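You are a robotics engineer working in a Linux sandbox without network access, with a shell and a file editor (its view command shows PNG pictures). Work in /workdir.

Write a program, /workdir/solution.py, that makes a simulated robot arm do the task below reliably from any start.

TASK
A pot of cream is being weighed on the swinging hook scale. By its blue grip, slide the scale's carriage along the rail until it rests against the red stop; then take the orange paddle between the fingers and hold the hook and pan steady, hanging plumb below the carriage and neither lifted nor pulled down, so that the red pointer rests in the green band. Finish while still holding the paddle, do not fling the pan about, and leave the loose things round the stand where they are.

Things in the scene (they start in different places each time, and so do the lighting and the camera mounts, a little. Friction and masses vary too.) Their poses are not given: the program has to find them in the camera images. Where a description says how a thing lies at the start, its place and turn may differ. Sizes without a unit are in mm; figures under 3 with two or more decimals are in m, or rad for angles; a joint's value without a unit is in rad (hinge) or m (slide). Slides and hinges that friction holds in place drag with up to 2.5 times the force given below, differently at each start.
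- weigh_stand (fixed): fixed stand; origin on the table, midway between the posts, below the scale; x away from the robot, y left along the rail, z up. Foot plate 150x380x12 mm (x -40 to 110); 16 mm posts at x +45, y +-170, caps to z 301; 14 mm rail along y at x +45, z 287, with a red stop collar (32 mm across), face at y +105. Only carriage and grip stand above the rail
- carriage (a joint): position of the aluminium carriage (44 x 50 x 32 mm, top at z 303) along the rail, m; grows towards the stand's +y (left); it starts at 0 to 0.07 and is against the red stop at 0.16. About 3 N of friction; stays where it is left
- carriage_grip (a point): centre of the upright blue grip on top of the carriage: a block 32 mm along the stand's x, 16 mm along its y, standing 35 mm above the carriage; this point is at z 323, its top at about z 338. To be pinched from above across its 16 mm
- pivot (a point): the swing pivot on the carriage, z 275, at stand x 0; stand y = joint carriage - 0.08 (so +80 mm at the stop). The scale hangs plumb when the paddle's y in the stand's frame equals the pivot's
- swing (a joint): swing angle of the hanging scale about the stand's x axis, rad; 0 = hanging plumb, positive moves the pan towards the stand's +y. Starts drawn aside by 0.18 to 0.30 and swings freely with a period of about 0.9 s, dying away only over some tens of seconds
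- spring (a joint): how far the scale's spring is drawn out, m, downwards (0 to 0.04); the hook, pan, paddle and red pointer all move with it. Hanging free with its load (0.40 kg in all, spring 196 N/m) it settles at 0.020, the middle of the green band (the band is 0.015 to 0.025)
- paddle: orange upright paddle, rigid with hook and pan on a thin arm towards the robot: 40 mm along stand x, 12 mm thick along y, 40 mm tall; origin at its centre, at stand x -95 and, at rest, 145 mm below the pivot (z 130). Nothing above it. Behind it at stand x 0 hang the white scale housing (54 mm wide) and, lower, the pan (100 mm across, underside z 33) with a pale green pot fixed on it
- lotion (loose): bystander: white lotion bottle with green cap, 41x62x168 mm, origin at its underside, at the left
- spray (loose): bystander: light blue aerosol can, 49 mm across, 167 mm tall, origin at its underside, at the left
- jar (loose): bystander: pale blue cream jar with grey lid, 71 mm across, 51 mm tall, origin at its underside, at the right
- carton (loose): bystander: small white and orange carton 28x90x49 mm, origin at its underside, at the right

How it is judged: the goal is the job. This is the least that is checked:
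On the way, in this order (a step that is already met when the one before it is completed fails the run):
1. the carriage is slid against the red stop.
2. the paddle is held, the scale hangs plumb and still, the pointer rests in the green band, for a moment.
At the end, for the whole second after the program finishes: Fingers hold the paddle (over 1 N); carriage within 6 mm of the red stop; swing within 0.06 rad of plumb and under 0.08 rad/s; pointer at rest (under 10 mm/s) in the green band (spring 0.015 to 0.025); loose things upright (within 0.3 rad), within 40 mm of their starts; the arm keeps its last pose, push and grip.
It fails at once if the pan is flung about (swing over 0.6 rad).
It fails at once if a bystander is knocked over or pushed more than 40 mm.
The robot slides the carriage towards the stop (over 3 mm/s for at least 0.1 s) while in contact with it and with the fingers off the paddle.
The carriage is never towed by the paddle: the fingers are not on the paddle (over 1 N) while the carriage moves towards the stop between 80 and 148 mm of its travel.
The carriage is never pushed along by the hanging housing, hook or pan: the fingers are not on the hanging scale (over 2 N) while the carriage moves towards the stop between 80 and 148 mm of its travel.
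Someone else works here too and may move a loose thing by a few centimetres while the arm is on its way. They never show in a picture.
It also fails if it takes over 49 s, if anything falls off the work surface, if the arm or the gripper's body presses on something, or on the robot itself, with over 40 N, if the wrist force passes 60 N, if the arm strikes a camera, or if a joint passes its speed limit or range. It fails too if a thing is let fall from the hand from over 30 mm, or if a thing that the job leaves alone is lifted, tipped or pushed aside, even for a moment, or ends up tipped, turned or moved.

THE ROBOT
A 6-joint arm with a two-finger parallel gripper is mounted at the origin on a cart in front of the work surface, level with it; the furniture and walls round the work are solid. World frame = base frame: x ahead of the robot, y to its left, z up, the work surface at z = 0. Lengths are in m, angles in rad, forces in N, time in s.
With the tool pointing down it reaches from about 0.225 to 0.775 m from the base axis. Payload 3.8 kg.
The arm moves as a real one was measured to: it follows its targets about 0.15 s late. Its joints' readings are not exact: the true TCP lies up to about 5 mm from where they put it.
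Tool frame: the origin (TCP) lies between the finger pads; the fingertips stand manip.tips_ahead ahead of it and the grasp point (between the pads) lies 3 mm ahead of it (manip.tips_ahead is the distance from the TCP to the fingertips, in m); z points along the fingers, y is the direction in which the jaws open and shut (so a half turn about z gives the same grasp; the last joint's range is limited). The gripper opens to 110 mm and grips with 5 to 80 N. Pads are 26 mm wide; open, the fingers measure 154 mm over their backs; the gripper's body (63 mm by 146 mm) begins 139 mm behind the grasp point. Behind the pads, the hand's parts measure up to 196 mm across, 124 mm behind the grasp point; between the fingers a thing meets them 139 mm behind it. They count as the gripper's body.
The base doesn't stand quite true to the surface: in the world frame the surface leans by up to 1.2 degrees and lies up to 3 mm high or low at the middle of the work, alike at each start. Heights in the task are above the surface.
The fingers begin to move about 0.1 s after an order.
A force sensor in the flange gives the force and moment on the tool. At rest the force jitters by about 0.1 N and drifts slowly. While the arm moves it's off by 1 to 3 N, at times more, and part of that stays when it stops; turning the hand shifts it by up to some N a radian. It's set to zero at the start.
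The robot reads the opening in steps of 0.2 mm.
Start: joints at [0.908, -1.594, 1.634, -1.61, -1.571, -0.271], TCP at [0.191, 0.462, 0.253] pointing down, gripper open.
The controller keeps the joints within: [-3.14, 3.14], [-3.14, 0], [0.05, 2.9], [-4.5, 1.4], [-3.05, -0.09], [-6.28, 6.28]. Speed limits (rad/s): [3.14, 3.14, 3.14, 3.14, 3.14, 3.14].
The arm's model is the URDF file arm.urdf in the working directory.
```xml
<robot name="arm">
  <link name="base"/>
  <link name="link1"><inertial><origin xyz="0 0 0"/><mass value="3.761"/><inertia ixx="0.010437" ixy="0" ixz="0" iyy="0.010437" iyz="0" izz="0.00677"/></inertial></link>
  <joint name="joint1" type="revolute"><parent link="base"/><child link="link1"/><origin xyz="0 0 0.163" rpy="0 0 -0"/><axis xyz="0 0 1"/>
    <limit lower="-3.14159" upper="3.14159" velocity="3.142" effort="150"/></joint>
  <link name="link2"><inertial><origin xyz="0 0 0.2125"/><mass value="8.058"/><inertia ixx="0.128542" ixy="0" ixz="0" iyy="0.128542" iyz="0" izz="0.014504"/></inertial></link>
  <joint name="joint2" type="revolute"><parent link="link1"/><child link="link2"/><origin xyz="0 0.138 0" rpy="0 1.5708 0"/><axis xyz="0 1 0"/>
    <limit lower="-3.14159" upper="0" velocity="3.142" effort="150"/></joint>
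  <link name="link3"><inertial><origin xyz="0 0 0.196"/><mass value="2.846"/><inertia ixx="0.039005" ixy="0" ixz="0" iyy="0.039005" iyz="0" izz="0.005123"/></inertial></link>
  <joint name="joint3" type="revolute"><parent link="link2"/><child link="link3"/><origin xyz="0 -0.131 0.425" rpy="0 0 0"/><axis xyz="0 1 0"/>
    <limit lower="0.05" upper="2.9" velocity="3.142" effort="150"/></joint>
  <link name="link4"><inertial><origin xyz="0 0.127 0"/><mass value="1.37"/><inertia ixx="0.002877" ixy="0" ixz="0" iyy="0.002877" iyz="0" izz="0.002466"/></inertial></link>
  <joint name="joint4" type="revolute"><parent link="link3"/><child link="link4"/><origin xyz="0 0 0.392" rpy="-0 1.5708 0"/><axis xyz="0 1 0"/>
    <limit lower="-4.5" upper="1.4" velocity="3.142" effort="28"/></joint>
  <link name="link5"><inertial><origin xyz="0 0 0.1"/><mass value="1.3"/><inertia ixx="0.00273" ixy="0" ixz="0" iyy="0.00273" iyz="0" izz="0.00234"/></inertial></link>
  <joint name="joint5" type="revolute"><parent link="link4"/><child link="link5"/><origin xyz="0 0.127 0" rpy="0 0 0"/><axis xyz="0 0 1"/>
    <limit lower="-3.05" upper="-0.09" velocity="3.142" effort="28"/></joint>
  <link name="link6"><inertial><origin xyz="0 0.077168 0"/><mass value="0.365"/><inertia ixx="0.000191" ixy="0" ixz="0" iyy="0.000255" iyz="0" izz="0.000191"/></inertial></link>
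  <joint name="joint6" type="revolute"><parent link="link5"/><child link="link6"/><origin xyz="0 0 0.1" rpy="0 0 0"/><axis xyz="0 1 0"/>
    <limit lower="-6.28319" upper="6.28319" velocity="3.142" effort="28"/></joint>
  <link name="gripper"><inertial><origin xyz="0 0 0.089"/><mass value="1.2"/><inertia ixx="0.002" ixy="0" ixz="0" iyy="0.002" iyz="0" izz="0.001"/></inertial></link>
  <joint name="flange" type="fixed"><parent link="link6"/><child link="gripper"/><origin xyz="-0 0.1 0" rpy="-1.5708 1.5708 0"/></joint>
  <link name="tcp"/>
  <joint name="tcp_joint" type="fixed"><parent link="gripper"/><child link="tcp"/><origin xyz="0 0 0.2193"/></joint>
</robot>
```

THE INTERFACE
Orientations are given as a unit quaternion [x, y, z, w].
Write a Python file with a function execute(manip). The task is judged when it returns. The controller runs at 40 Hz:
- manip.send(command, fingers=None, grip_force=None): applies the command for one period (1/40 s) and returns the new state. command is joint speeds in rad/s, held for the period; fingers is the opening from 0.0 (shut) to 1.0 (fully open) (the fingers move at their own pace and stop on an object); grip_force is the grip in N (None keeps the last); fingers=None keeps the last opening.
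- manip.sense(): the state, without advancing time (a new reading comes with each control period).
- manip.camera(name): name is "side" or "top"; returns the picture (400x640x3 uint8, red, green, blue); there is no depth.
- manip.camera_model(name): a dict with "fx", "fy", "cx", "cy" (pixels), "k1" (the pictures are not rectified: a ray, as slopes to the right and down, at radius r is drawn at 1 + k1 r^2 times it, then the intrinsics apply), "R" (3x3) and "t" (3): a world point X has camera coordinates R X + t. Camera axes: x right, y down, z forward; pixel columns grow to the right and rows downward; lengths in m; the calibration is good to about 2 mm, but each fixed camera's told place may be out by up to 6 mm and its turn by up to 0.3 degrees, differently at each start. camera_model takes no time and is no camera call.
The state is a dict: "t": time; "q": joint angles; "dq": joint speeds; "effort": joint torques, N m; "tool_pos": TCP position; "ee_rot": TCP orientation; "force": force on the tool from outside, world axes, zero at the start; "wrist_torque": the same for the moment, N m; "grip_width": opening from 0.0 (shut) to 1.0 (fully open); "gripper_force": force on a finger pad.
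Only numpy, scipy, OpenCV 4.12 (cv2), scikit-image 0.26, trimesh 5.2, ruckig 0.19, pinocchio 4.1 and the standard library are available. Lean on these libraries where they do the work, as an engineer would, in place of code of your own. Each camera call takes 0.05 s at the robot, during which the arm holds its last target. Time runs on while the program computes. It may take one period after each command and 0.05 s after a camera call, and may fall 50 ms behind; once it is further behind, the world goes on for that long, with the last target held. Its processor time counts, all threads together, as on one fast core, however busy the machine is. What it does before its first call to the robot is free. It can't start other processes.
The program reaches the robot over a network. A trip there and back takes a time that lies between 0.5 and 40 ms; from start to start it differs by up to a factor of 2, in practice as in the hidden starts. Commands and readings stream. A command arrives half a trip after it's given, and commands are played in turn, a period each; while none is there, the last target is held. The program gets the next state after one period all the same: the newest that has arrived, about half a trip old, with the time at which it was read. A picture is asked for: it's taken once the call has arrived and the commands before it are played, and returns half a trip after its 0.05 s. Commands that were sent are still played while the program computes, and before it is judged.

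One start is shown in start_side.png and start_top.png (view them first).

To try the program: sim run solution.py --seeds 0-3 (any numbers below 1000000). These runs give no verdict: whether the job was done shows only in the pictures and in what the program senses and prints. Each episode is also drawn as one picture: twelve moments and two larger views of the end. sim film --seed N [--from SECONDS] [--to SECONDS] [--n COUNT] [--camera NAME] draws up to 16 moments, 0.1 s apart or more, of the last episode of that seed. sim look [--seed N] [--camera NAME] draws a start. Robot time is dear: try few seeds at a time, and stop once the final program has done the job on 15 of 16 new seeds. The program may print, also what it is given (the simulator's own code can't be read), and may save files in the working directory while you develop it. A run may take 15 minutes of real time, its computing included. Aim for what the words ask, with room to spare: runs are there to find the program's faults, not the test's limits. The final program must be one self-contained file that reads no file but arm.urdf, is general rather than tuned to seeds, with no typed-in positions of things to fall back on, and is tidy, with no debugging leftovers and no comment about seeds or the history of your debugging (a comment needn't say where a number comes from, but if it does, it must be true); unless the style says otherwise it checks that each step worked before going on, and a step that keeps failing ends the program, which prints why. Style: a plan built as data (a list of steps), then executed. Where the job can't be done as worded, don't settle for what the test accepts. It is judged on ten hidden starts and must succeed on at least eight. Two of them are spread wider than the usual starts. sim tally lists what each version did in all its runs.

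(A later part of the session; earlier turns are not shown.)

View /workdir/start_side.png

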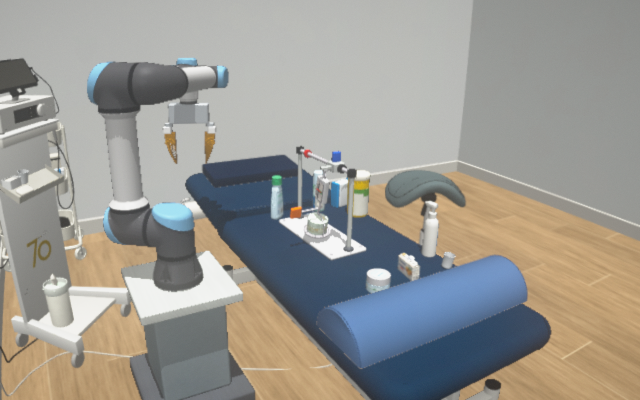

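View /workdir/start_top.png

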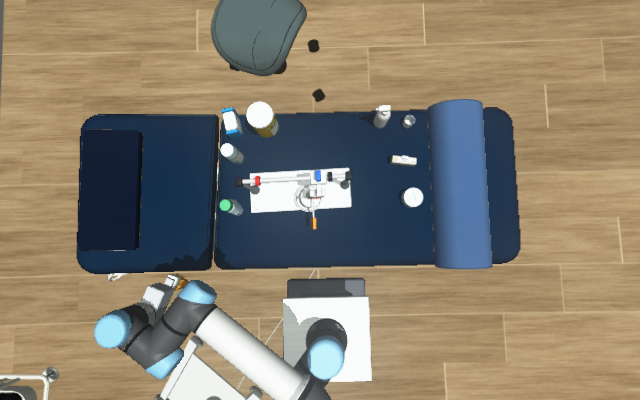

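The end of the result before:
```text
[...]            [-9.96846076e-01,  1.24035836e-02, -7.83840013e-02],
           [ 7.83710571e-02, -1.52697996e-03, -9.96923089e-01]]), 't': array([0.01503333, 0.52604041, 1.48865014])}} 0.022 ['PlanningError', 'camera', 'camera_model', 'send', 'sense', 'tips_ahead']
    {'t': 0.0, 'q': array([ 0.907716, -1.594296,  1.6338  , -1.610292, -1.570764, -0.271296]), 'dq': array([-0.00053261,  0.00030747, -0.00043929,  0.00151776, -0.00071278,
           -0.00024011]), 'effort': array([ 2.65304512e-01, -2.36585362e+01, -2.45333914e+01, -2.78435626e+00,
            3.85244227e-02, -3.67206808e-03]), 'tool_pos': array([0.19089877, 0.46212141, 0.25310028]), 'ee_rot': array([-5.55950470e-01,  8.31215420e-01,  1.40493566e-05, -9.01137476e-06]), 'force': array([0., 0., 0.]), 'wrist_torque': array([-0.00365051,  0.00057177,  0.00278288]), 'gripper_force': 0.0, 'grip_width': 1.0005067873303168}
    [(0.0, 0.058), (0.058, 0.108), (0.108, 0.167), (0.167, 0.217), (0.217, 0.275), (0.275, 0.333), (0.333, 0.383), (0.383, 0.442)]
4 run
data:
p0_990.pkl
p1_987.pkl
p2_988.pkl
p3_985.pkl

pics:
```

```bash
cd /workdir; cat > view.py <<'E'
import pickle,glob,cv2,numpy as np
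fs=sorted(glob.glob('data/p*'))
rows=[]
for f in fs:
    d=pickle.load(open(f,'rb'))
    s=[x[3] for x in d['f'] if x[0]=='side']; t=[x[3] for x in d['f'] if x[0]=='top']
    a=cv2.resize(s[0][125:285,240:400],None,fx=5,fy=5,interpolation=cv2.INTER_CUBIC)
    b=cv2.resize(t[0][110:270,225:385],None,fx=5,fy=5,interpolation=cv2.INTER_CUBIC)
    rows.append(np.hstack([a,b]))
cv2.imwrite('v0.png',np.vstack(rows[:2])[...,::-1]);cv2.imwrite('v1.png',np.vstack(rows[2:4])[...,::-1])
E
python3 view.py; ls . pics
```

View /workdir/v0.png

View /workdir/v1.png

```text
.:
arm.urdf
data
pics
probe.py
start_side.png
start_top.png
v0.png
v1.png
view.py

pics:
```

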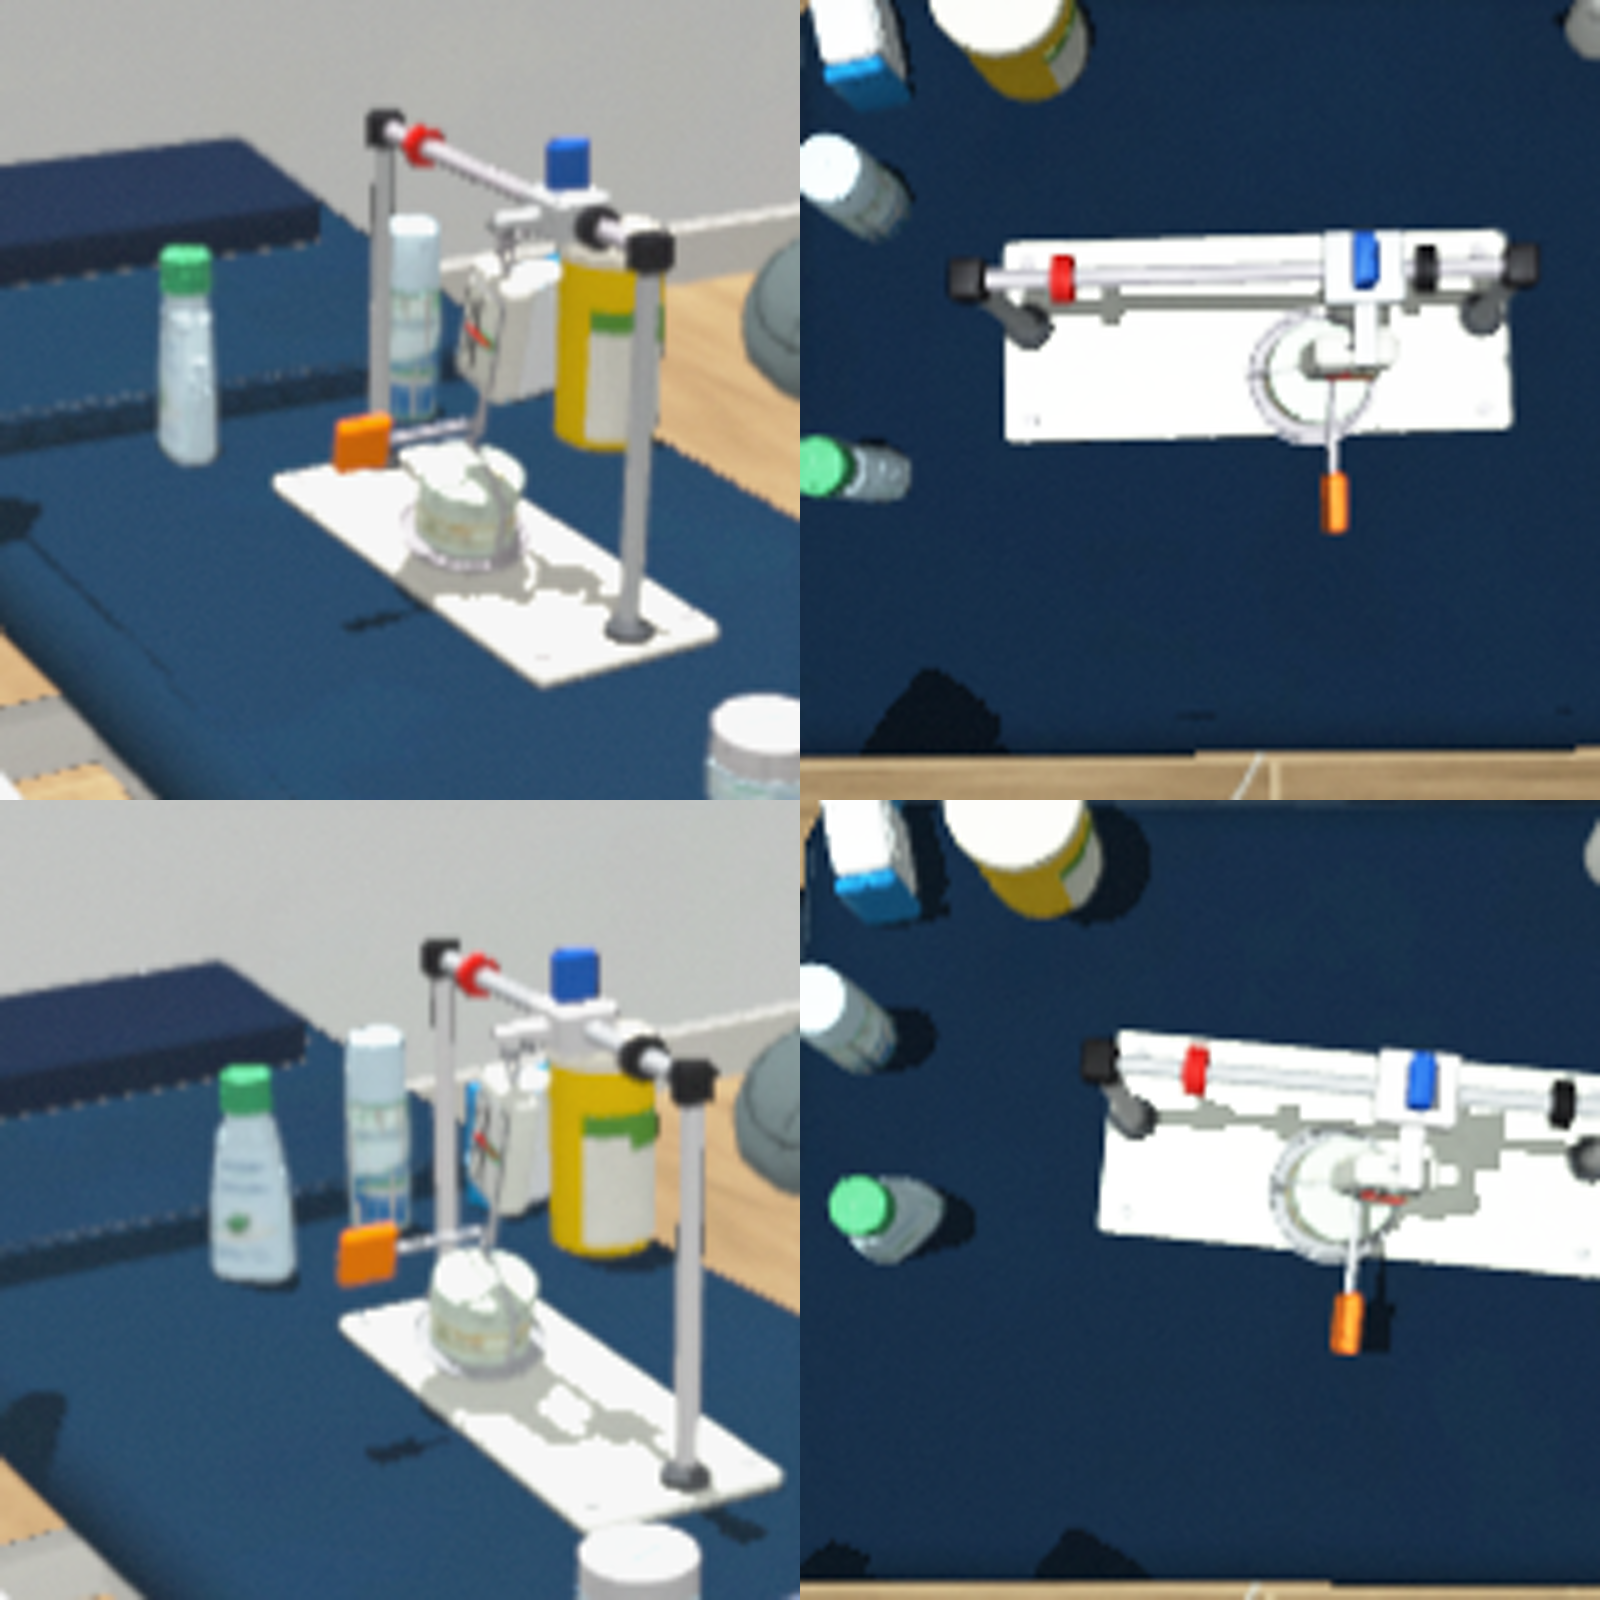

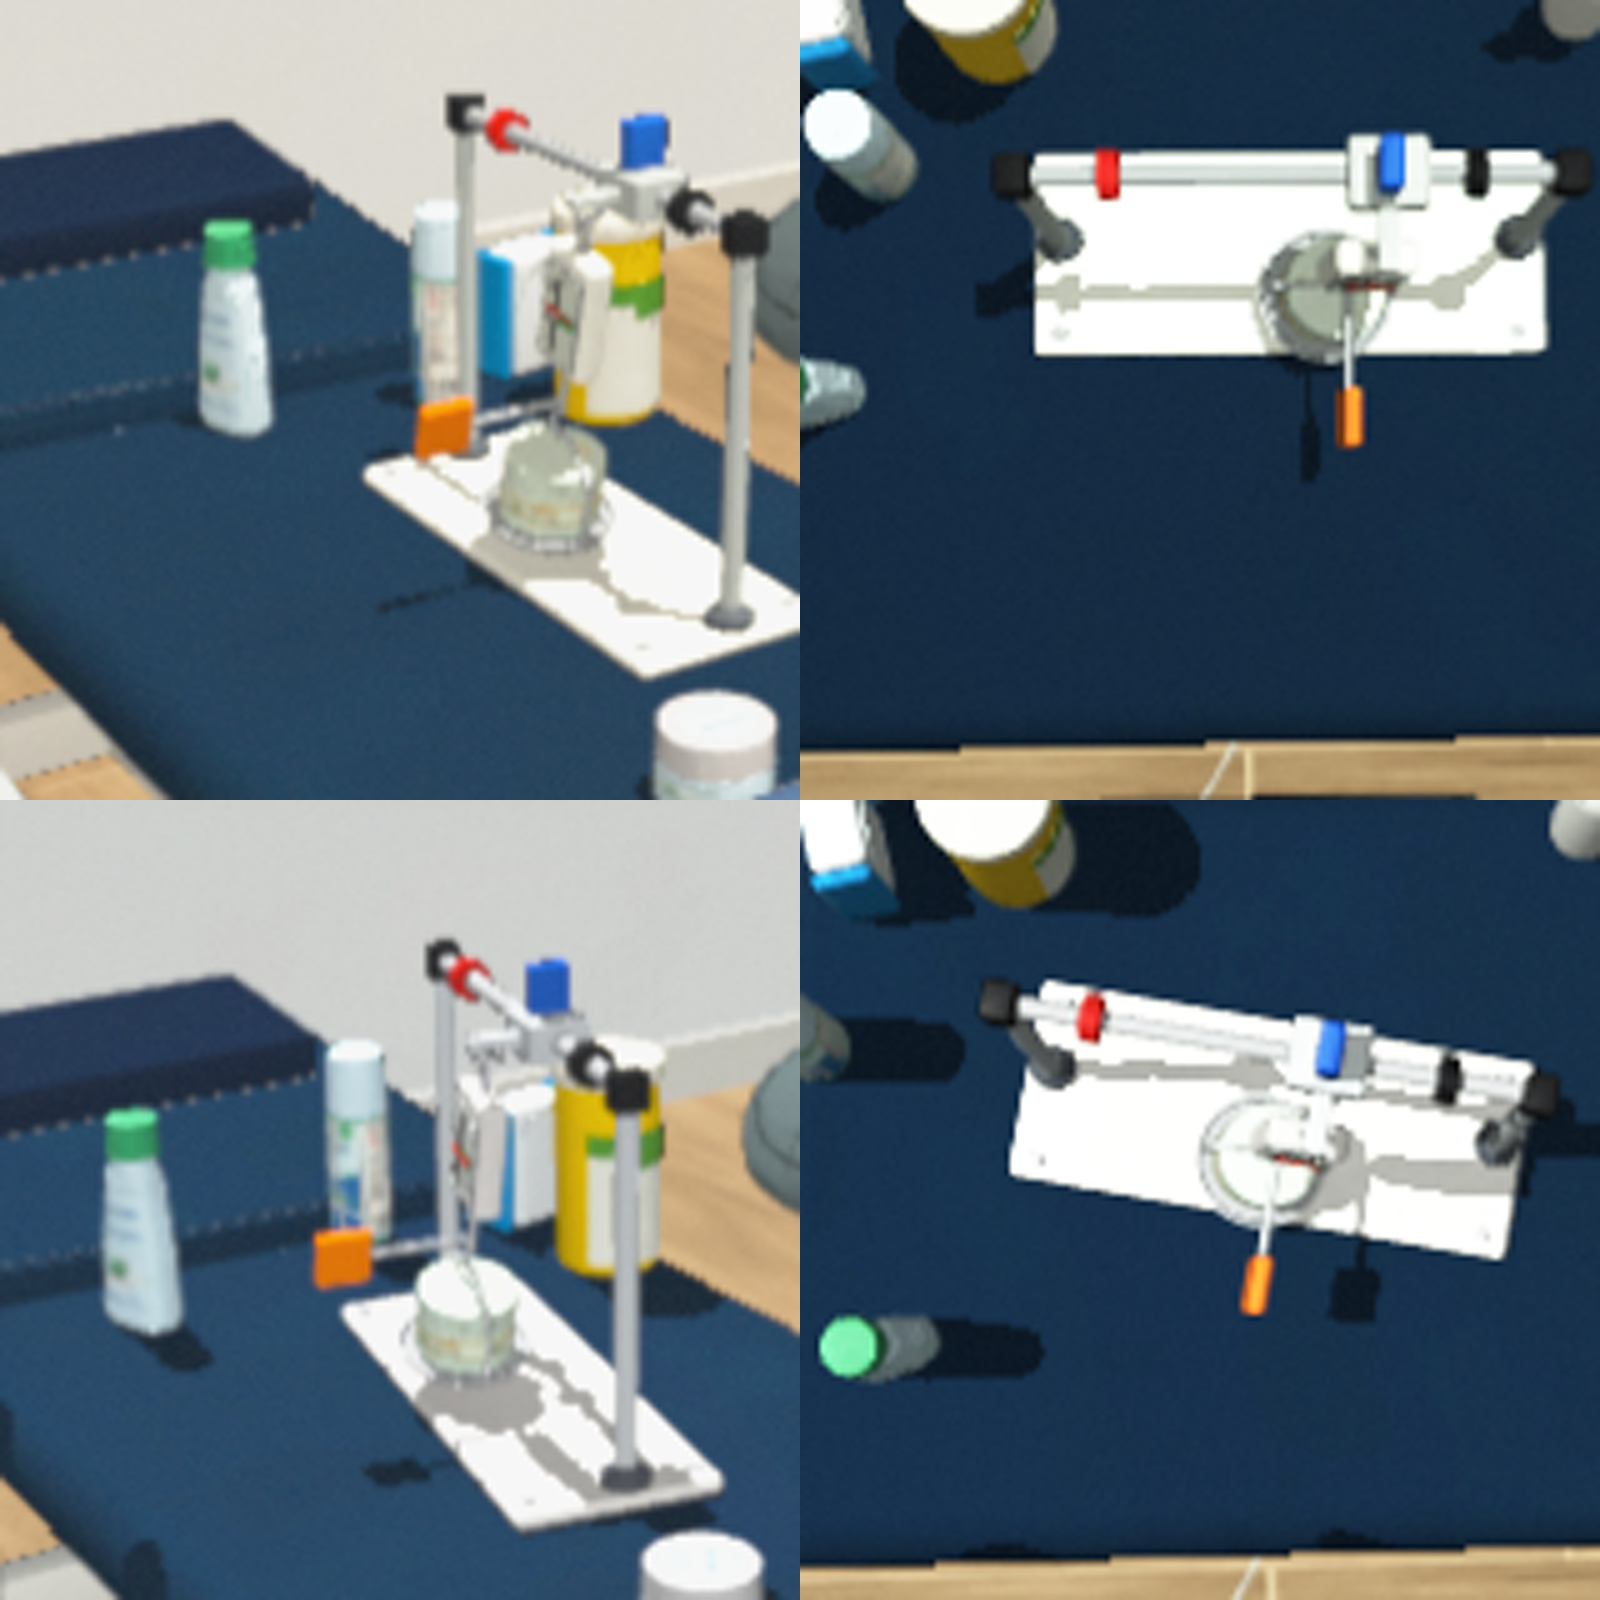

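```bash
cd /workdir; cat > col.py <<'E'
import pickle,glob,cv2,numpy as np
np.set_printoptions(linewidth=200,precision=1,suppress=True)
for f in sorted(glob.glob('data/p*')):
    d=pickle.load(open(f,'rb'))
    for n,_,_,im in d['f'][:2]:
        h=cv2.cvtColor(im,cv2.COLOR_RGB2HSV)
        for name,m in dict(red=((h[...,0]<5)|(h[...,0]>172))&(h[...,1]>150)&(h[...,2]>80),orange=(h[...,0]>=6)&(h[...,0]<19)&(h[...,1]>165)&(h[...,2]>110),blue=(h[...,0]>106)&(h[...,0]<122)&(h[...,1]>150)&(h[...,2]>110)).items():
            k,l,s,c=cv2.connectedComponentsWithStats(m.astype('u1'))
            print(f,n,name,[(c[i].round(1).tolist(),int(s[i,4]),np.median(h[l==i],0).tolist()) for i in range(1,k) if s[i,4]>8])
d=pickle.load(open(sorted(glob.glob('data/p*'))[0],'rb'))
im=d['f'][1][3]
print(im[210,326:338].T); print(im[161,332:345].T)
im=d['f'][0][3]
print(im[213,303:322].T)
E
python3 col.py; for s in 10 11 12 13 14 15; do sim look --seed $s --camera top; done; ls pics
```

```text
data/p0_990.pkl side red [([322.9, 153.2], 23, [1.0, 191.0, 190.0])]
data/p0_990.pkl side orange [([312.0, 213.4], 93, [14.0, 242.0, 197.0])]
data/p0_990.pkl side blue [([353.0, 157.1], 62, [108.0, 192.5, 144.0])]
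data/p0_990.pkl top red [([276.9, 165.3], 38, [1.0, 212.0, 224.0])]
data/p0_990.pkl top orange [([331.3, 209.7], 46, [15.0, 198.5, 251.0])]
data/p0_990.pkl top blue [([337.8, 161.4], 53, [109.0, 188.0, 228.0])]
data/p1_987.pkl side red [([333.9, 159.0], 25, [1.0, 187.0, 196.0])]
data/p1_987.pkl side orange [([313.0, 215.7], 103, [15.0, 243.0, 213.0])]
data/p1_987.pkl side blue [([354.4, 159.4], 76, [108.0, 200.0, 167.0])]
data/p1_987.pkl top red [([303.7, 164.0], 34, [1.0, 207.0, 236.5])]
data/p1_987.pkl top orange [([333.8, 214.5], 57, [12.0, 203.0, 215.0])]
data/p1_987.pkl top blue [([349.0, 165.7], 54, [108.5, 199.5, 235.0])]
data/p2_988.pkl side red [([339.9, 150.2], 30, [2.0, 195.0, 217.5])]
data/p2_988.pkl side orange [([328.1, 210.6], 93, [14.0, 243.0, 210.0]), ([426.7, 263.2], 9, [17.0, 179.0, 170.0])]
data/p2_988.pkl side blue [([368.4, 152.8], 69, [108.0, 204.0, 194.0])]
data/p2_988.pkl top red [([286.2, 144.3], 44, [1.0, 210.0, 232.0])]
data/p2_988.pkl top orange [([334.7, 193.3], 46, [14.0, 207.0, 245.0]), ([180.3, 276.1], 31, [18.0, 194.0, 139.0])]
data/p2_988.pkl top blue [([343.0, 141.6], 53, [108.0, 204.0, 237.0])]
data/p3_985.pkl side red [([332.0, 159.6], 21, [1.0, 188.0, 190.0])]
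data/p3_985.pkl side orange [([308.0, 216.2], 108, [15.0, 243.5, 222.0]), ([424.9, 273.4], 19, [17.0, 177.0, 194.0])]
data/p3_985.pkl side blue [([349.1, 161.7], 67, [109.0, 203.0, 178.0])]
data/p3_985.pkl top red [([282.7, 153.2], 35, [1.0, 211.0, 230.0])]
data/p3_985.pkl top orange [([315.8, 206.8], 36, [12.0, 202.5, 233.5])]
data/p3_985.pkl top blue [([331.3, 159.1], 38, [109.0, 196.0, 238.5])]
[[ 21  22  22  98 149 253 254 252 144  22  20  22]
 [ 43  44  45  54  68 172 185 155  75  42  41  44]
 [ 69  69  70  38  24  70  72  53  65  69  68  71]]
[[252 252 252 150  56  73  70  48  52 245 252 252 251]
 [253 253 253 167 120 146 144 107  86 249 253 253 253]
 [253 253 253 200 228 242 242 209 149 250 253 253 253]]
[[ 45  44  48  93 184 199 199 199 196 196 196 194 196 194 180 147 131 127 113]
 [ 79  79  77  83  97  99 100  99  97  97  98  96  98  97 104 134 133 130 122]
 [111 110 110 100  48  10  10  10  10  10  10  10  10  10  61 139 144 142 138]]
picture: /workdir/pics/look_1.png
picture: /workdir/pics/look_2.png
picture: /workdir/pics/look_3.png
picture: /workdir/pics/look_4.png
picture: /workdir/pics/look_5.png
picture: /workdir/pics/look_6.png
look_1.png
look_2.png
look_3.png
look_4.png
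look_5.png
look_6.png
```

```bash
cd /workdir; python3 -c "
import cv2,numpy as np
I=[cv2.imread(f'pics/look_{i}.png') for i in range(1,7)];print(I[0].shape)
I=[cv2.resize(i,(640,400))[90:280,190:450] for i in I]
cv2.imwrite('v0.png',cv2.resize(np.vstack([np.hstack(I[:3]),np.hstack(I[3:])]),None,fx=2,fy=2))"
```

View /workdir/v0.png

```text
(400, 640, 3)
```

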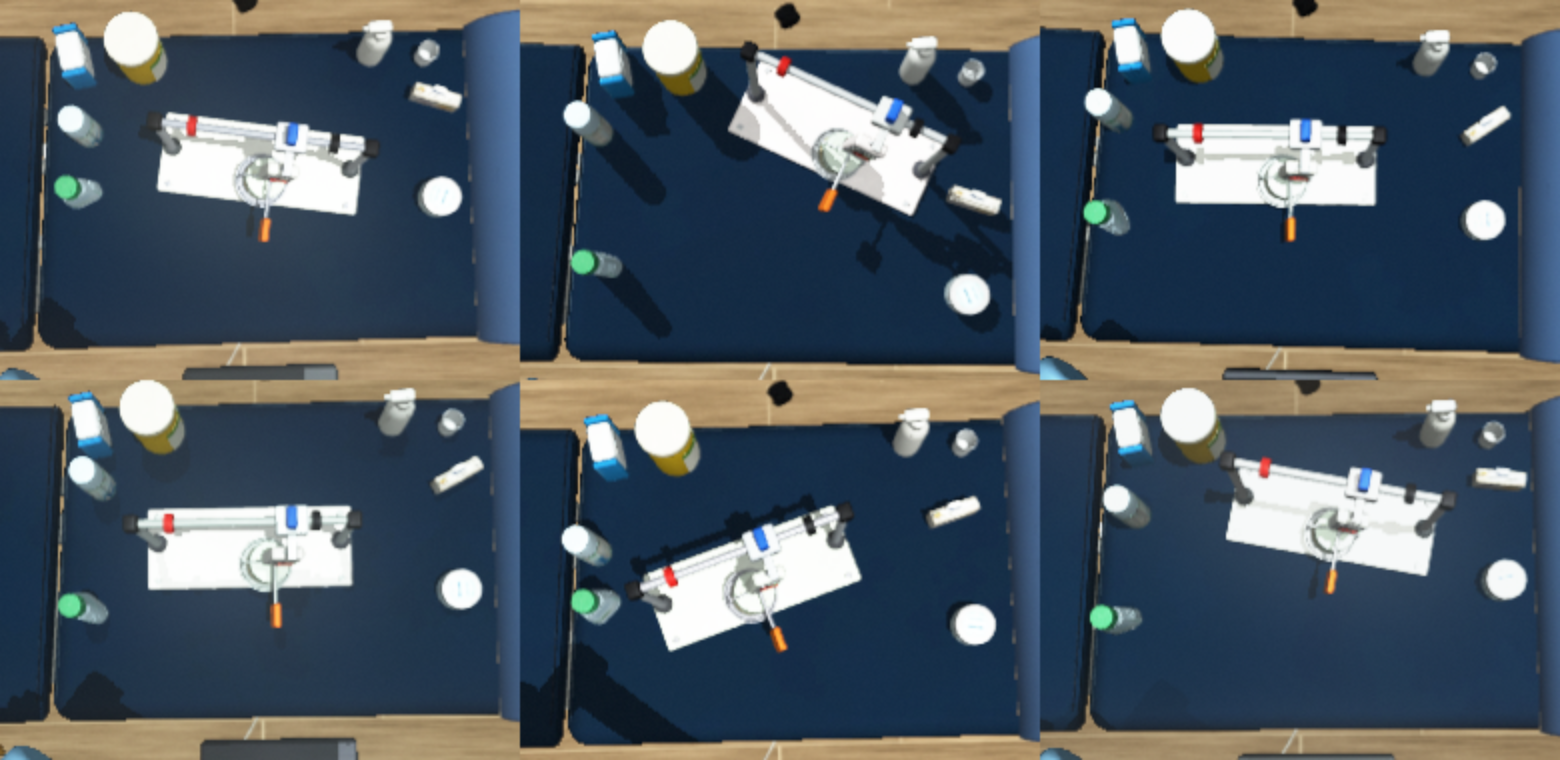

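```bash
cd /workdir; cat > solution.py <<'E'
"""Slide a hanging scale's carriage to its stop, then hold the scale steady by its paddle.

Both cameras are fitted to a model of the stand and of the swing. The slide is shaped so that
it cancels the swing. The touch on the stop tells where plumb is in the arm's own coordinates,
and the force sensor confirms that the held scale is neither pushed aside nor lifted.
"""
from dataclasses import dataclass
from typing import Callable

import cv2
import numpy as np
import pinocchio as pin
from scipy.optimize import least_squares
from scipy.spatial.transform import Rotation

# The scale, in the stand's frame (m, N).
GRAVITY = 9.81
RAIL_X = 0.045
STOP_CENTRE = np.array([RAIL_X, 0.111, 0.287])
TRAVEL = 0.16                 # carriage position at the stop
PIVOT_Y0 = -0.08              # pivot's y with the carriage at 0
PIVOT_Z = 0.275
GRIP_TOP = 0.338
GRIP_Z = 0.3205               # middle of the part that shows above the carriage
GRIP_THICKNESS = 0.016
PADDLE_X = -0.095
PADDLE_DROP = 0.145
PADDLE_HALF_HEIGHT = 0.020
PADDLE_THICKNESS = 0.012
SWING_RATE = 2 * np.pi / 0.9
SPRING_RATE = 196.0
LOAD = 0.40

# The robot.
DT = 1 / 40
ARM_LAG = 0.17                # from giving a command to the arm following it
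EXPOSURE = 0.05
MAX_OPENING = 0.110
FLANGE_TO_TCP = 0.2193
MAX_JOINT_SPEED = 2.0
FORCE_LIMIT = 35.0
TIME_LIMIT = 47.0

# The job.
CLEARANCE = 0.030             # fingertips above a thing while passing over it
GRIP_DEPTH = 0.022            # fingertips below the top of the blue grip
PADDLE_DEPTH = 0.032          # fingertips below the top of the paddle
GRIP_OPENING = 0.060
GRIP_FORCE = 14.0
PADDLE_FORCE = 8.0
CREEP_DISTANCE = 0.012        # last stretch before the stop, felt rather than planned
CREEP_SPEED = 0.008
STOP_FORCE = 6.0              # on top of the sliding friction
FINGER_MARGIN = 0.014         # between each finger and the swinging paddle

# OpenCV hue range, least saturation and value, and the channels (more, less) giving the chroma.
COLOURS = {
    "stop": ((172, 5), 140, 70, (0, 1)),
    "grip": ((105, 122), 150, 100, (2, 1)),
    "paddle": ((6, 18), 165, 100, (0, 2)),
}
BLOB_AREA = (10, 220)


class StepFailed(Exception):
    """A step did not have the effect it should have; it may be tried again."""


class Abort(Exception):
    """It is not safe or not useful to go on."""


def require(condition, why):
    if not condition:
        raise StepFailed(why)


# ---------------------------------------------------------------- seeing

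class Camera:
    def __init__(self, manip, name):
        model = manip.camera_model(name)
        self.manip, self.name = manip, name
        self.R, self.t, self.k1 = np.array(model["R"]), np.array(model["t"]), model["k1"]
        self.focal = np.array([model["fx"], model["fy"]])
        self.centre = np.array([model["cx"], model["cy"]])
        self.shift = np.zeros(2)      # pixels; takes up the error in the told mounting

    def shoot(self):
        picture = self.manip.camera(self.name)
        return self.manip.sense()["t"] - EXPOSURE, picture

    def project(self, points):
        p = np.asarray(points) @ self.R.T + self.t
        ray = p[..., :2] / p[..., 2:]
        ray = ray * (1 + self.k1 * np.sum(ray ** 2, axis=-1, keepdims=True))
        return ray * self.focal + self.centre + self.shift

    def point_at_height(self, pixel, z):
        drawn = (pixel - self.shift - self.centre) / self.focal
        ray = drawn
        for _ in range(5):
            ray = drawn / (1 + self.k1 * ray @ ray)
        origin, direction = -self.R.T @ self.t, self.R.T @ np.append(ray, 1.0)
        return origin + direction * (z - origin[2]) / direction[2]


def find_blobs(picture, part):
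    """Sub-pixel centres and areas of the patches that have the part's colour and size."""
    (hue_from, hue_to), saturation, value, (more, less) = COLOURS[part]
    hsv = cv2.cvtColor(picture, cv2.COLOR_RGB2HSV).astype(np.int16)
    mask = (((hsv[..., 0] - hue_from) % 180 <= (hue_to - hue_from) % 180)
            & (hsv[..., 1] >= saturation) & (hsv[..., 2] >= value))
    count, labels, stats, _ = cv2.connectedComponentsWithStats(mask.astype(np.uint8))
    blobs = []
    for label in range(1, count):
        x, y, w, h, area = stats[label]
        if not BLOB_AREA[0] <= area <= BLOB_AREA[1]:
            continue
        x0, y0 = max(x - 2, 0), max(y - 2, 0)
        box = np.s_[y0:y + h + 2, x0:x + w + 2]
        core = labels[box] == label
        chroma = picture[box][..., more].astype(float) - picture[box][..., less]
        weight = np.clip((chroma / np.median(chroma[core]) - 0.2) / 0.5, 0, 1)
        weight *= cv2.dilate(core.astype(np.uint8), np.ones((3, 3), np.uint8))
        m = cv2.moments(weight)
        blobs.append((np.array([x0 + m["m10"] / m["m00"], y0 + m["m01"] / m["m00"]]), area))
    return blobs


def find_near(picture, part, expected, radius, least_area=0):
    """Centre of the part's largest patch within radius of any expected pixel, or None."""
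    expected = np.atleast_2d(expected)
    low = np.maximum(expected.min(axis=0) - radius - 10, 0).astype(int)
    high = np.maximum(expected.max(axis=0) + radius + 11, 0).astype(int)
    window = picture[low[1]:high[1], low[0]:high[0]]
    if window.size == 0:
        return None
    near = [(centre + low, area) for centre, area in find_blobs(window, part)
            if area >= least_area
            and np.linalg.norm(expected - centre - low, axis=1).min() <= radius]
    return max(near, key=lambda blob: blob[1])[0] if near else None


@dataclass
class Stand:
    origin: np.ndarray
    axes: np.ndarray              # columns: the stand's x, y and z in the world
    carriage: float
    drop: float = PADDLE_DROP

    @property
    def rail(self):
        return self.axes[:, 1]

    @property
    def up(self):
        return self.axes[:, 2]

    def world(self, local):
        return self.origin + np.asarray(local) @ self.axes.T

    def stop(self):
        return self.world(STOP_CENTRE)

    def grip(self, z=GRIP_Z):
        return self.world([RAIL_X, PIVOT_Y0 + self.carriage, z])

    def paddle(self, angle=0.0):
        angle = np.asarray(angle)
        return self.world(np.stack([np.full(angle.shape, PADDLE_X),
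                                    PIVOT_Y0 + self.carriage + self.drop * np.sin(angle),
                                    PIVOT_Z - self.drop * np.cos(angle)], axis=-1))


@dataclass
class Swing:
    """A decaying oscillation whose complex amplitude (rad) is `phasor` at time `t0`."""
    t0: float
    phasor: complex
    rate: float
    decay: float

    def at(self, t):
        return self.phasor * np.exp((1j * self.rate - self.decay) * (t - self.t0))


def guess_stand(camera, picture):
    """The stand's rough pose, from a stop, grip and paddle that lie as they should from above."""
    def points(part, z):
        return [camera.point_at_height(centre, z) for centre, _ in find_blobs(picture, part)]

    grips, paddles = points("grip", GRIP_Z), points("paddle", PIVOT_Z - PADDLE_DROP)
    best, least_misfit = None, 1.0
    for stop in points("stop", STOP_CENTRE[2]):
        for grip in grips:
            dx, dy = (stop - grip)[:2]
            carriage = STOP_CENTRE[1] - np.hypot(dx, dy) - PIVOT_Y0
            if not -0.02 < carriage < TRAVEL:
                continue
            axes = Rotation.from_euler("z", np.arctan2(-dx, dy)).as_matrix()
            stand = Stand(stop - axes @ STOP_CENTRE, axes, carriage)
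            for paddle in paddles:
                misfit = np.linalg.norm(((paddle - stand.paddle()) @ axes)[:2] / [0.025, 0.08])
                if misfit < least_misfit:
                    best, least_misfit = stand, misfit
    return best


def track(cameras, stand, parts, duration, radius):
    """Watch for a while; returns {(camera, part): rows of time, column, row}."""
    places = {"stop": stand.stop(), "grip": stand.grip(),
              "paddle": stand.paddle(np.linspace(-0.36, 0.36, 25))}
    sightings = {}
    for _ in range(round(duration / EXPOSURE / len(cameras))):
        for camera in cameras:
            t, picture = camera.shoot()
            for part in parts:
                pixel = find_near(picture, part, camera.project(places[part]), radius)
                if pixel is not None:
                    sightings.setdefault((camera, part), []).append([t, *pixel])
    return {key: np.array(rows) for key, rows in sightings.items() if len(rows) >= 3}


def fit_scene(top, side, guess, sightings):
    """Fit the stand, the swing and the cameras' errors; returns stand, swing, misfit (pixels)."""
    times, *_ = seen = sightings[top, "paddle"].T
    t0 = times.mean()
    offsets = [(top.point_at_height(pixel, guess.paddle()[2]) - guess.paddle()) @ guess.rail
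               for pixel in seen[1:].T]
    phasor = 2 * np.mean(offsets * np.exp(-1j * SWING_RATE * (times - t0))) / PADDLE_DROP

    # Origin, turn, carriage, drop, phasor, rate, decay and the two cameras' shifts.
    start = np.array([*guess.origin, 0, 0, 0, guess.carriage, PADDLE_DROP,
                      phasor.real, phasor.imag, SWING_RATE, 0.04, 0, 0, 0, 0], float)
    spread = np.array([1, 1, 0.003, 0.012, 0.012, 1, 1, 0.003, 10, 10, 10, 0.3,
                       1.5, 1.5, 1.5, 1.5])

    def unpack(p):
        top.shift, side.shift = p[12:14].copy(), p[14:16].copy()
        axes = Rotation.from_rotvec(p[3:6]).as_matrix() @ guess.axes
        return Stand(p[:3], axes, p[6], p[7]), Swing(t0, complex(p[8], p[9]), p[10], p[11])

    def errors(stand, swing, camera, part):
        rows = sightings[camera, part]
        if part == "paddle":
            return camera.project(stand.paddle(swing.at(rows[:, 0]).real)) - rows[:, 1:]
        point = stand.stop() if part == "stop" else stand.grip()
        return camera.project([point]) - np.median(rows[:, 1:], axis=0)

    def residuals(p):
        stand, swing = unpack(p)
        terms = [(p - start) / spread]
        for camera, part in sightings:
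            # From the side the rail hides some of the stop.
            sigma = 1.5 if (camera, part) == (side, "stop") else 0.25
            error = errors(stand, swing, camera, part)
            terms.append(error.ravel() / sigma / np.sqrt(len(error)))
        return np.concatenate(terms)

    stand, swing = unpack(least_squares(residuals, start, loss="soft_l1", x_scale="jac",
                                        ftol=1e-4, max_nfev=25).x)
    return stand, swing, np.sqrt(np.mean(errors(stand, swing, top, "paddle") ** 2))


def fit_swing(stand, swing, sightings):
    """Fit the swing's amplitude and phase anew, allowing for a slightly misplaced carriage."""
    tracks = [(camera, rows) for (camera, part), rows in sightings.items() if part == "paddle"]
    t0 = tracks[0][1][:, 0].mean()

    def unpack(p):
        return Swing(t0, complex(*p), swing.rate, swing.decay)

    def residuals(p):
        errors = [camera.project(stand.paddle(unpack(p).at(rows[:, 0]).real)) - rows[:, 1:]
                  for camera, rows in tracks]
        return np.concatenate([(error - error.mean(axis=0)).ravel() for error in errors])

    return unpack(least_squares(residuals, [0.0, 0.0], loss="soft_l1", f_scale=0.3).x)


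# ---------------------------------------------------------------- moving

class Arm:
    """Streams tool poses to the joint-speed controller."""

    def __init__(self, manip):
        self.model = pin.buildModelFromUrdf("arm.urdf")
        self.data = self.model.createData()
        self.tcp = self.model.getFrameId("tcp")
        self.manip = manip
        self.q = np.array(self.state["q"])
        pose = self.pose(self.q)
        self.position, self.rotation = pose.translation.copy(), pose.rotation.copy()
        self.opening = self.width
        self.grip_force = GRIP_FORCE

    @property
    def state(self):
        return self.manip.sense()

    @property
    def width(self):
        return self.state["grip_width"] * MAX_OPENING

    def pose(self, q):
        pin.framesForwardKinematics(self.model, self.data, q)
        return self.data.oMf[self.tcp]

    def solve(self, position, rotation):
        q = self.q
        for _ in range(2):
            pose = self.pose(q)
            error = np.concatenate([position - pose.translation,
                                    pin.log3(rotation @ pose.rotation.T)])
            jacobian = pin.computeFrameJacobian(self.model, self.data, q, self.tcp,
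                                                pin.LOCAL_WORLD_ALIGNED)
            q = q + np.linalg.solve(jacobian, error)
        return q

    def tick(self, position=None, rotation=None):
        """One control period towards the pose (by default the last one)."""
        position = self.position if position is None else position
        rotation = self.rotation if rotation is None else rotation
        q = self.solve(position, rotation)
        speed = (q - self.q) / DT
        if (np.abs(speed).max() > MAX_JOINT_SPEED or np.any(q < self.model.lowerPositionLimit)
                or np.any(q > self.model.upperPositionLimit)):
            raise Abort("the path is beyond the joints' limits")
        self.q, self.position, self.rotation = q, position, rotation
        state = self.manip.send(speed, fingers=float(np.clip(self.opening / MAX_OPENING, 0, 1)),
                                grip_force=self.grip_force)
        if np.linalg.norm(state["force"]) > FORCE_LIMIT:
            raise Abort(f"too much force on the hand: {np.round(state['force'], 1)} N")
        if state["t"] > TIME_LIMIT:
            raise Abort("out of time")
        return state

    def hold(self, duration):
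        """Stand still; returns the mean force and moment, as one vector."""
        states = [self.tick() for _ in range(round(duration / DT))]
        return np.mean([[*s["force"], *s["wrist_torque"]] for s in states], axis=0)

    def move(self, goal, rotation=None, speed=0.25, touch=None):
        """Go straight and smoothly to goal; back off and fail on a force of `touch` or more."""
        start, start_rotation = self.position, self.rotation
        turn = np.zeros(3) if rotation is None else pin.log3(rotation @ start_rotation.T)
        distance = np.linalg.norm(goal - start)
        duration = max(distance / speed, np.linalg.norm(turn) / 0.8, np.sqrt(4 * distance), 0.2)
        count = int(np.ceil(duration / DT))
        tare = self.state["force"]
        for u in np.arange(1, count + 1) / count:
            s = u ** 3 * (10 - 15 * u + 6 * u ** 2)
            state = self.tick(start + s * (goal - start), pin.exp3(s * turn) @ start_rotation)
            if touch and np.linalg.norm(state["force"] - tare) > touch:
                self.move(start)
                raise StepFailed("the hand touched something on its way")

    def set_fingers(self, opening, speed):
        """Ramp the fingers' target to the opening and let them arrive."""
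        count = int(np.ceil(abs(opening - self.opening) / speed / DT))
        for self.opening in np.linspace(self.opening, opening, count + 1):
            self.tick()
        self.hold(0.3)

    def pinch(self, thickness, force, speed):
        """Close gently on a thing of the given thickness."""
        self.grip_force = force
        self.set_fingers(thickness - 0.004, speed)
        self.opening = 0.0
        self.hold(0.2)

    def release(self, opening):
        self.opening = self.width
        self.set_fingers(opening, 0.08)

    def holds(self, thickness):
        return abs(self.width - thickness) < 0.003 and self.state["gripper_force"] > 3.0


def calming_slide(swing, start_time, distance):
    """Positions, one per period, that cover the distance and leave the pendulum at rest.

    Moving the pivot with speed v changes the swing's phasor by -(rate^2 / g) times the integral
    of v exp(-i rate t). The speed is a smooth bump with a ripple at the swing's own rate.
    """
    count = round(3 * 2 * np.pi / swing.rate / DT)
    t = (np.arange(count) + 0.5) * DT
    bump = np.sin(np.pi * t / (count * DT)) ** 2
    shapes = DT * bump * np.array([np.ones(count), np.cos(swing.rate * t), np.sin(swing.rate * t)])
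    effect = shapes @ np.exp((swing.decay - 1j * swing.rate) * t)
    wanted = swing.at(start_time) * GRAVITY / swing.rate ** 2
    weights = np.linalg.solve([shapes.sum(axis=1), effect.real, effect.imag],
                              [distance, wanted.real, wanted.imag])
    return np.cumsum(weights @ shapes)


# ---------------------------------------------------------------- the job

class Job:
    """The steps of the job and what they have found out. Each raises StepFailed if it fails."""

    def __init__(self, manip):
        self.arm = Arm(manip)
        self.top, self.side = Camera(manip, "top"), Camera(manip, "side")
        self.tips_ahead = manip.tips_ahead
        self.stand = self.swing = None
        self.hand_offset = np.zeros(3)    # from a point as seen to that point as the arm has it

    def tcp_for(self, tips):
        return tips + self.hand_offset + self.tips_ahead * self.stand.up

    def at_grip(self, height):
        return self.tcp_for(self.stand.grip(GRIP_TOP + height))

    def at_paddle(self, height):
        return self.tcp_for(self.stand.paddle() + (PADDLE_HALF_HEIGHT + height) * self.stand.up)

    def watch_swing(self):
        sightings = track([self.side], self.stand, ["paddle"], 1.1, radius=5)
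        require(len(sightings.get((self.side, "paddle"), [])) >= 14, "the paddle is out of sight")
        self.swing = fit_swing(self.stand, self.swing, sightings)

    def survey(self):
        self.top.shift, self.side.shift = np.zeros(2), np.zeros(2)
        guess = guess_stand(self.top, self.top.shoot()[1])
        require(guess is not None, "no stop, grip and paddle in the top picture")
        sightings = track([self.top, self.side], guess, COLOURS, 2.0, radius=9)
        require(all((self.top, part) in sightings for part in COLOURS), "lost sight of the scale")
        self.stand, self.swing, misfit = fit_scene(self.top, self.side, guess, sightings)
        require(misfit < 1.0, f"the swing fits the pictures badly ({misfit:.1f} pixels)")

    def go_above_grip(self):
        arm = self.arm
        goal = self.at_grip(CLEARANCE)
        rotation = min((self.stand.axes * signs for signs in ([-1, 1, -1], [1, -1, -1])),
                       key=lambda r: np.linalg.norm(pin.log3(r @ arm.rotation.T)))
        arm.opening = GRIP_OPENING
        arm.move(np.array([*arm.position[:2], goal[2] + 0.01]))
        arm.move(goal, rotation)
        arm.hold(0.3)
        require(np.linalg.norm(arm.state["tool_pos"] - goal) < 0.005, "the arm did not arrive")

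    def take_grip(self):
        arm, rail = self.arm, self.stand.rail
        if arm.opening < GRIP_OPENING:
            arm.release(GRIP_OPENING)
        arm.move(self.at_grip(-GRIP_DEPTH), speed=0.05, touch=10.0)
        arm.hold(0.25)
        self.tare = arm.hold(0.15)[:3]
        arm.pinch(GRIP_THICKNESS, GRIP_FORCE, speed=0.05)
        gap = arm.width - GRIP_THICKNESS
        if gap > 0.002:               # one finger has not been able to centre the carriage
            push = (arm.hold(0.1)[:3] - self.tare) @ rail
            arm.move(arm.position + np.sign(push) * gap / 2 * rail)
            arm.hold(0.4)
        require(arm.holds(GRIP_THICKNESS), "the fingers are not on the grip")

    def slide_and_calm(self):
        arm, stand = self.arm, self.stand
        self.watch_swing()
        distance = TRAVEL - CREEP_DISTANCE - stand.carriage
        start = arm.position
        drags = []
        arm.hold(0.1)
        for travelled in calming_slide(self.swing, arm.state["t"] + ARM_LAG, distance):
            state = arm.tick(start + travelled * stand.rail)
            if state["tool_pos"] @ stand.rail - start @ stand.rail > distance / 2:
                drags.append((self.tare - state["force"]) @ stand.rail)
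        stand.carriage += distance
        self.drag = np.median(drags)
        require(arm.holds(GRIP_THICKNESS), "the grip has slipped from the fingers")

    def press_to_stop(self):
        arm, stand = self.arm, self.stand
        for _ in range(round(2.5 * CREEP_DISTANCE / CREEP_SPEED / DT)):
            state = arm.tick(arm.position + CREEP_SPEED * DT * stand.rail)
            if (self.tare - state["force"]) @ stand.rail > self.drag + STOP_FORCE:
                break
        else:
            raise StepFailed("the stop was not felt")
        overshoot = (arm.position - state["tool_pos"]) @ stand.rail
        arm.move(arm.position - overshoot * stand.rail)
        arm.hold(0.2)
        stand.carriage = TRAVEL
        self.hand_offset = stand.rail * ((arm.state["tool_pos"] - stand.grip()) @ stand.rail)

    def leave_grip(self):
        self.arm.release(GRIP_OPENING)
        require(self.arm.width > GRIP_THICKNESS + 0.02, "the fingers did not open")
        self.arm.move(self.at_grip(CLEARANCE))

    def go_above_paddle(self):
        arm, up = self.arm, self.stand.up
        goal = self.at_paddle(2 * CLEARANCE)
        arm.move(goal + up * ((arm.position - goal) @ up))
        arm.move(goal, touch=12.0)
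        arm.hold(0.2)

    def check_carriage(self):
        stand = self.stand
        for camera in (self.top, self.side):
            expected = camera.project(stand.grip())
            pixel = find_near(camera.shoot()[1], "grip", expected, radius=12)
            if pixel is not None:
                along = camera.project(stand.grip() + 0.001 * stand.rail) - expected
                short = (expected - pixel) @ along / (along @ along)
                require(short < 6, f"the carriage is seen {short:.0f} mm short of the stop")
                return
        raise StepFailed("the grip is out of sight")

    def straddle_paddle(self):
        arm = self.arm
        self.watch_swing()
        reach = abs(self.swing.phasor) * (PADDLE_DROP + PADDLE_HALF_HEIGHT)
        opening = PADDLE_THICKNESS + 2 * (reach + FINGER_MARGIN)
        require(opening <= MAX_OPENING, "the paddle still swings too widely")
        arm.set_fingers(opening, 0.1)
        arm.move(self.at_paddle(-PADDLE_DEPTH), speed=0.08, touch=6.0)

    def hold_paddle(self):
        arm, stand = self.arm, self.stand
        opening = arm.opening
        arm.hold(0.4)
        free = arm.hold(0.5)
        arm.pinch(PADDLE_THICKNESS, PADDLE_FORCE, speed=0.016)
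        arm.hold(0.3)
        force, moment = np.split(arm.hold(0.6) - free, 2)
        # About the pivot, the hand's load is balanced by the scale's weight alone.
        lever = (FLANGE_TO_TCP + self.tips_ahead + PADDLE_HALF_HEIGHT - PADDLE_DEPTH
                 - stand.drop) * stand.up
        stiffness = LOAD * GRAVITY ** 2 / self.swing.rate ** 2
        angle = -(moment + np.cross(lever, force)) @ stand.axes[:, 0] / stiffness
        lift = -force @ stand.up / SPRING_RATE
        print(f"held {angle:+.3f} rad from plumb, lifted by {lift * 1000:+.1f} mm")
        held = arm.holds(PADDLE_THICKNESS)
        if held and abs(angle) < 0.03 and abs(lift) < 0.003:
            return
        arm.release(opening)
        require(held, "the fingers are not on the paddle")
        arm.move(arm.position - np.clip(angle * stand.drop, -0.008, 0.008) * stand.rail)
        raise StepFailed("the scale was not hanging freely in the fingers")


@dataclass
class Step:
    name: str
    run: Callable[[Job], None]
    tries: int = 1


PLAN = [
    Step("find the stand and time the swing", Job.survey, tries=3),
    Step("go above the blue grip", Job.go_above_grip, tries=2),
    Step("pinch the blue grip", Job.take_grip, tries=2),
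    Step("slide the carriage so that the swing dies", Job.slide_and_calm),
    Step("ease the carriage against the stop", Job.press_to_stop),
    Step("let go of the grip", Job.leave_grip, tries=2),
    Step("go above the paddle", Job.go_above_paddle, tries=2),
    Step("see that the carriage is at the stop", Job.check_carriage, tries=2),
    Step("lower the fingers round the paddle", Job.straddle_paddle, tries=3),
    Step("hold the paddle plumb and unloaded", Job.hold_paddle, tries=3),
]


def run_step(job, step):
    for attempt in range(1, step.tries + 1):
        try:
            return step.run(job)
        except StepFailed as failure:
            print(f"{step.name}, try {attempt} of {step.tries}: {failure}")
    raise Abort("no tries left")


def execute(manip):
    job = Job(manip)
    for step in PLAN:
        try:
            run_step(job, step)
        except Abort as why:
            print(f"Stopped at '{step.name}': {why}")
            return
    print("Done: the carriage is at the stop and the scale is held steady.")
E
cat > off.py <<'E'
import pickle,glob,numpy as np,time,solution as S
np.set_printoptions(linewidth=200,precision=4,suppress=True)
class M:
    tips_ahead=.022
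    def __init__(s,d): s.d=d;s.i=0;s.t=0
    def camera_model(s,n): return s.d['m'][n]
    def camera(s,n):
        while s.d['f'][s.i%40][0]!=n: s.i+=1
        f=s.d['f'][s.i%40]; s.t=f[2]; s.i+=1; return f[3]
    def sense(s): return dict(t=s.t,q=np.array([0.908, -1.594, 1.634, -1.61, -1.571, -0.271]),grip_width=1)
for f in sorted(glob.glob('data/p*')):
    m=M(pickle.load(open(f,'rb'))); j=S.Job(m); t=time.time(); j.survey(); 
    print(time.time()-t,j.stand.origin,np.degrees(S.Rotation.from_matrix(j.stand.axes).as_euler('ZYX')),round(j.stand.carriage,4),round(j.stand.drop,4),j.swing,j.top.shift,j.side.shift)
E
python3 off.py
```

```text
0.1782364845275879 [ 0.5405  0.0376 -0.0004] [ 1.4656 -0.0975  0.0079] 0.0045 0.1445 Swing(t0=np.float64(1.1079149999999998), phasor=(-0.03681099747905576+0.2084219901056269j), rate=np.float64(6.797057465335808), decay=np.float64(0.0177270330638625)) [0.0552 0.511 ] [-0.557   0.8678]
0.12493705749511719 [ 0.5463 -0.0239 -0.0006] [-4.7555 -0.0531  0.2421] 0.0551 0.1447 Swing(t0=np.float64(1.07833), phasor=(0.019591770462452203+0.26690234168986743j), rate=np.float64(6.774485142682176), decay=np.float64(0.007990739578860784)) [ 0.1817 -0.3771] [-1.3895  1.0823]
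0.17805838584899902 [ 0.5901  0.001  -0.0013] [-0.3042 -0.1538  0.0458] 0.02 0.1451 Swing(t0=np.float64(1.064575), phasor=(0.02062474321483675+0.20802113665845237j), rate=np.float64(6.802577547353104), decay=np.float64(0.02414788987340252)) [-0.9222  1.3199] [1.6566 1.0648]
0.0955052375793457 [0.5584 0.0333 0.0019] [-11.1903  -0.1205   0.0404] 0.0402 0.1451 Swing(t0=np.float64(1.064575), phasor=(0.04206972749065527+0.2488145025272771j), rate=np.float64(6.7779071708376035), decay=np.float64(0.017043363046070292)) [ 0.6794 -0.0879] [-1.6149 -1.066 ]
```

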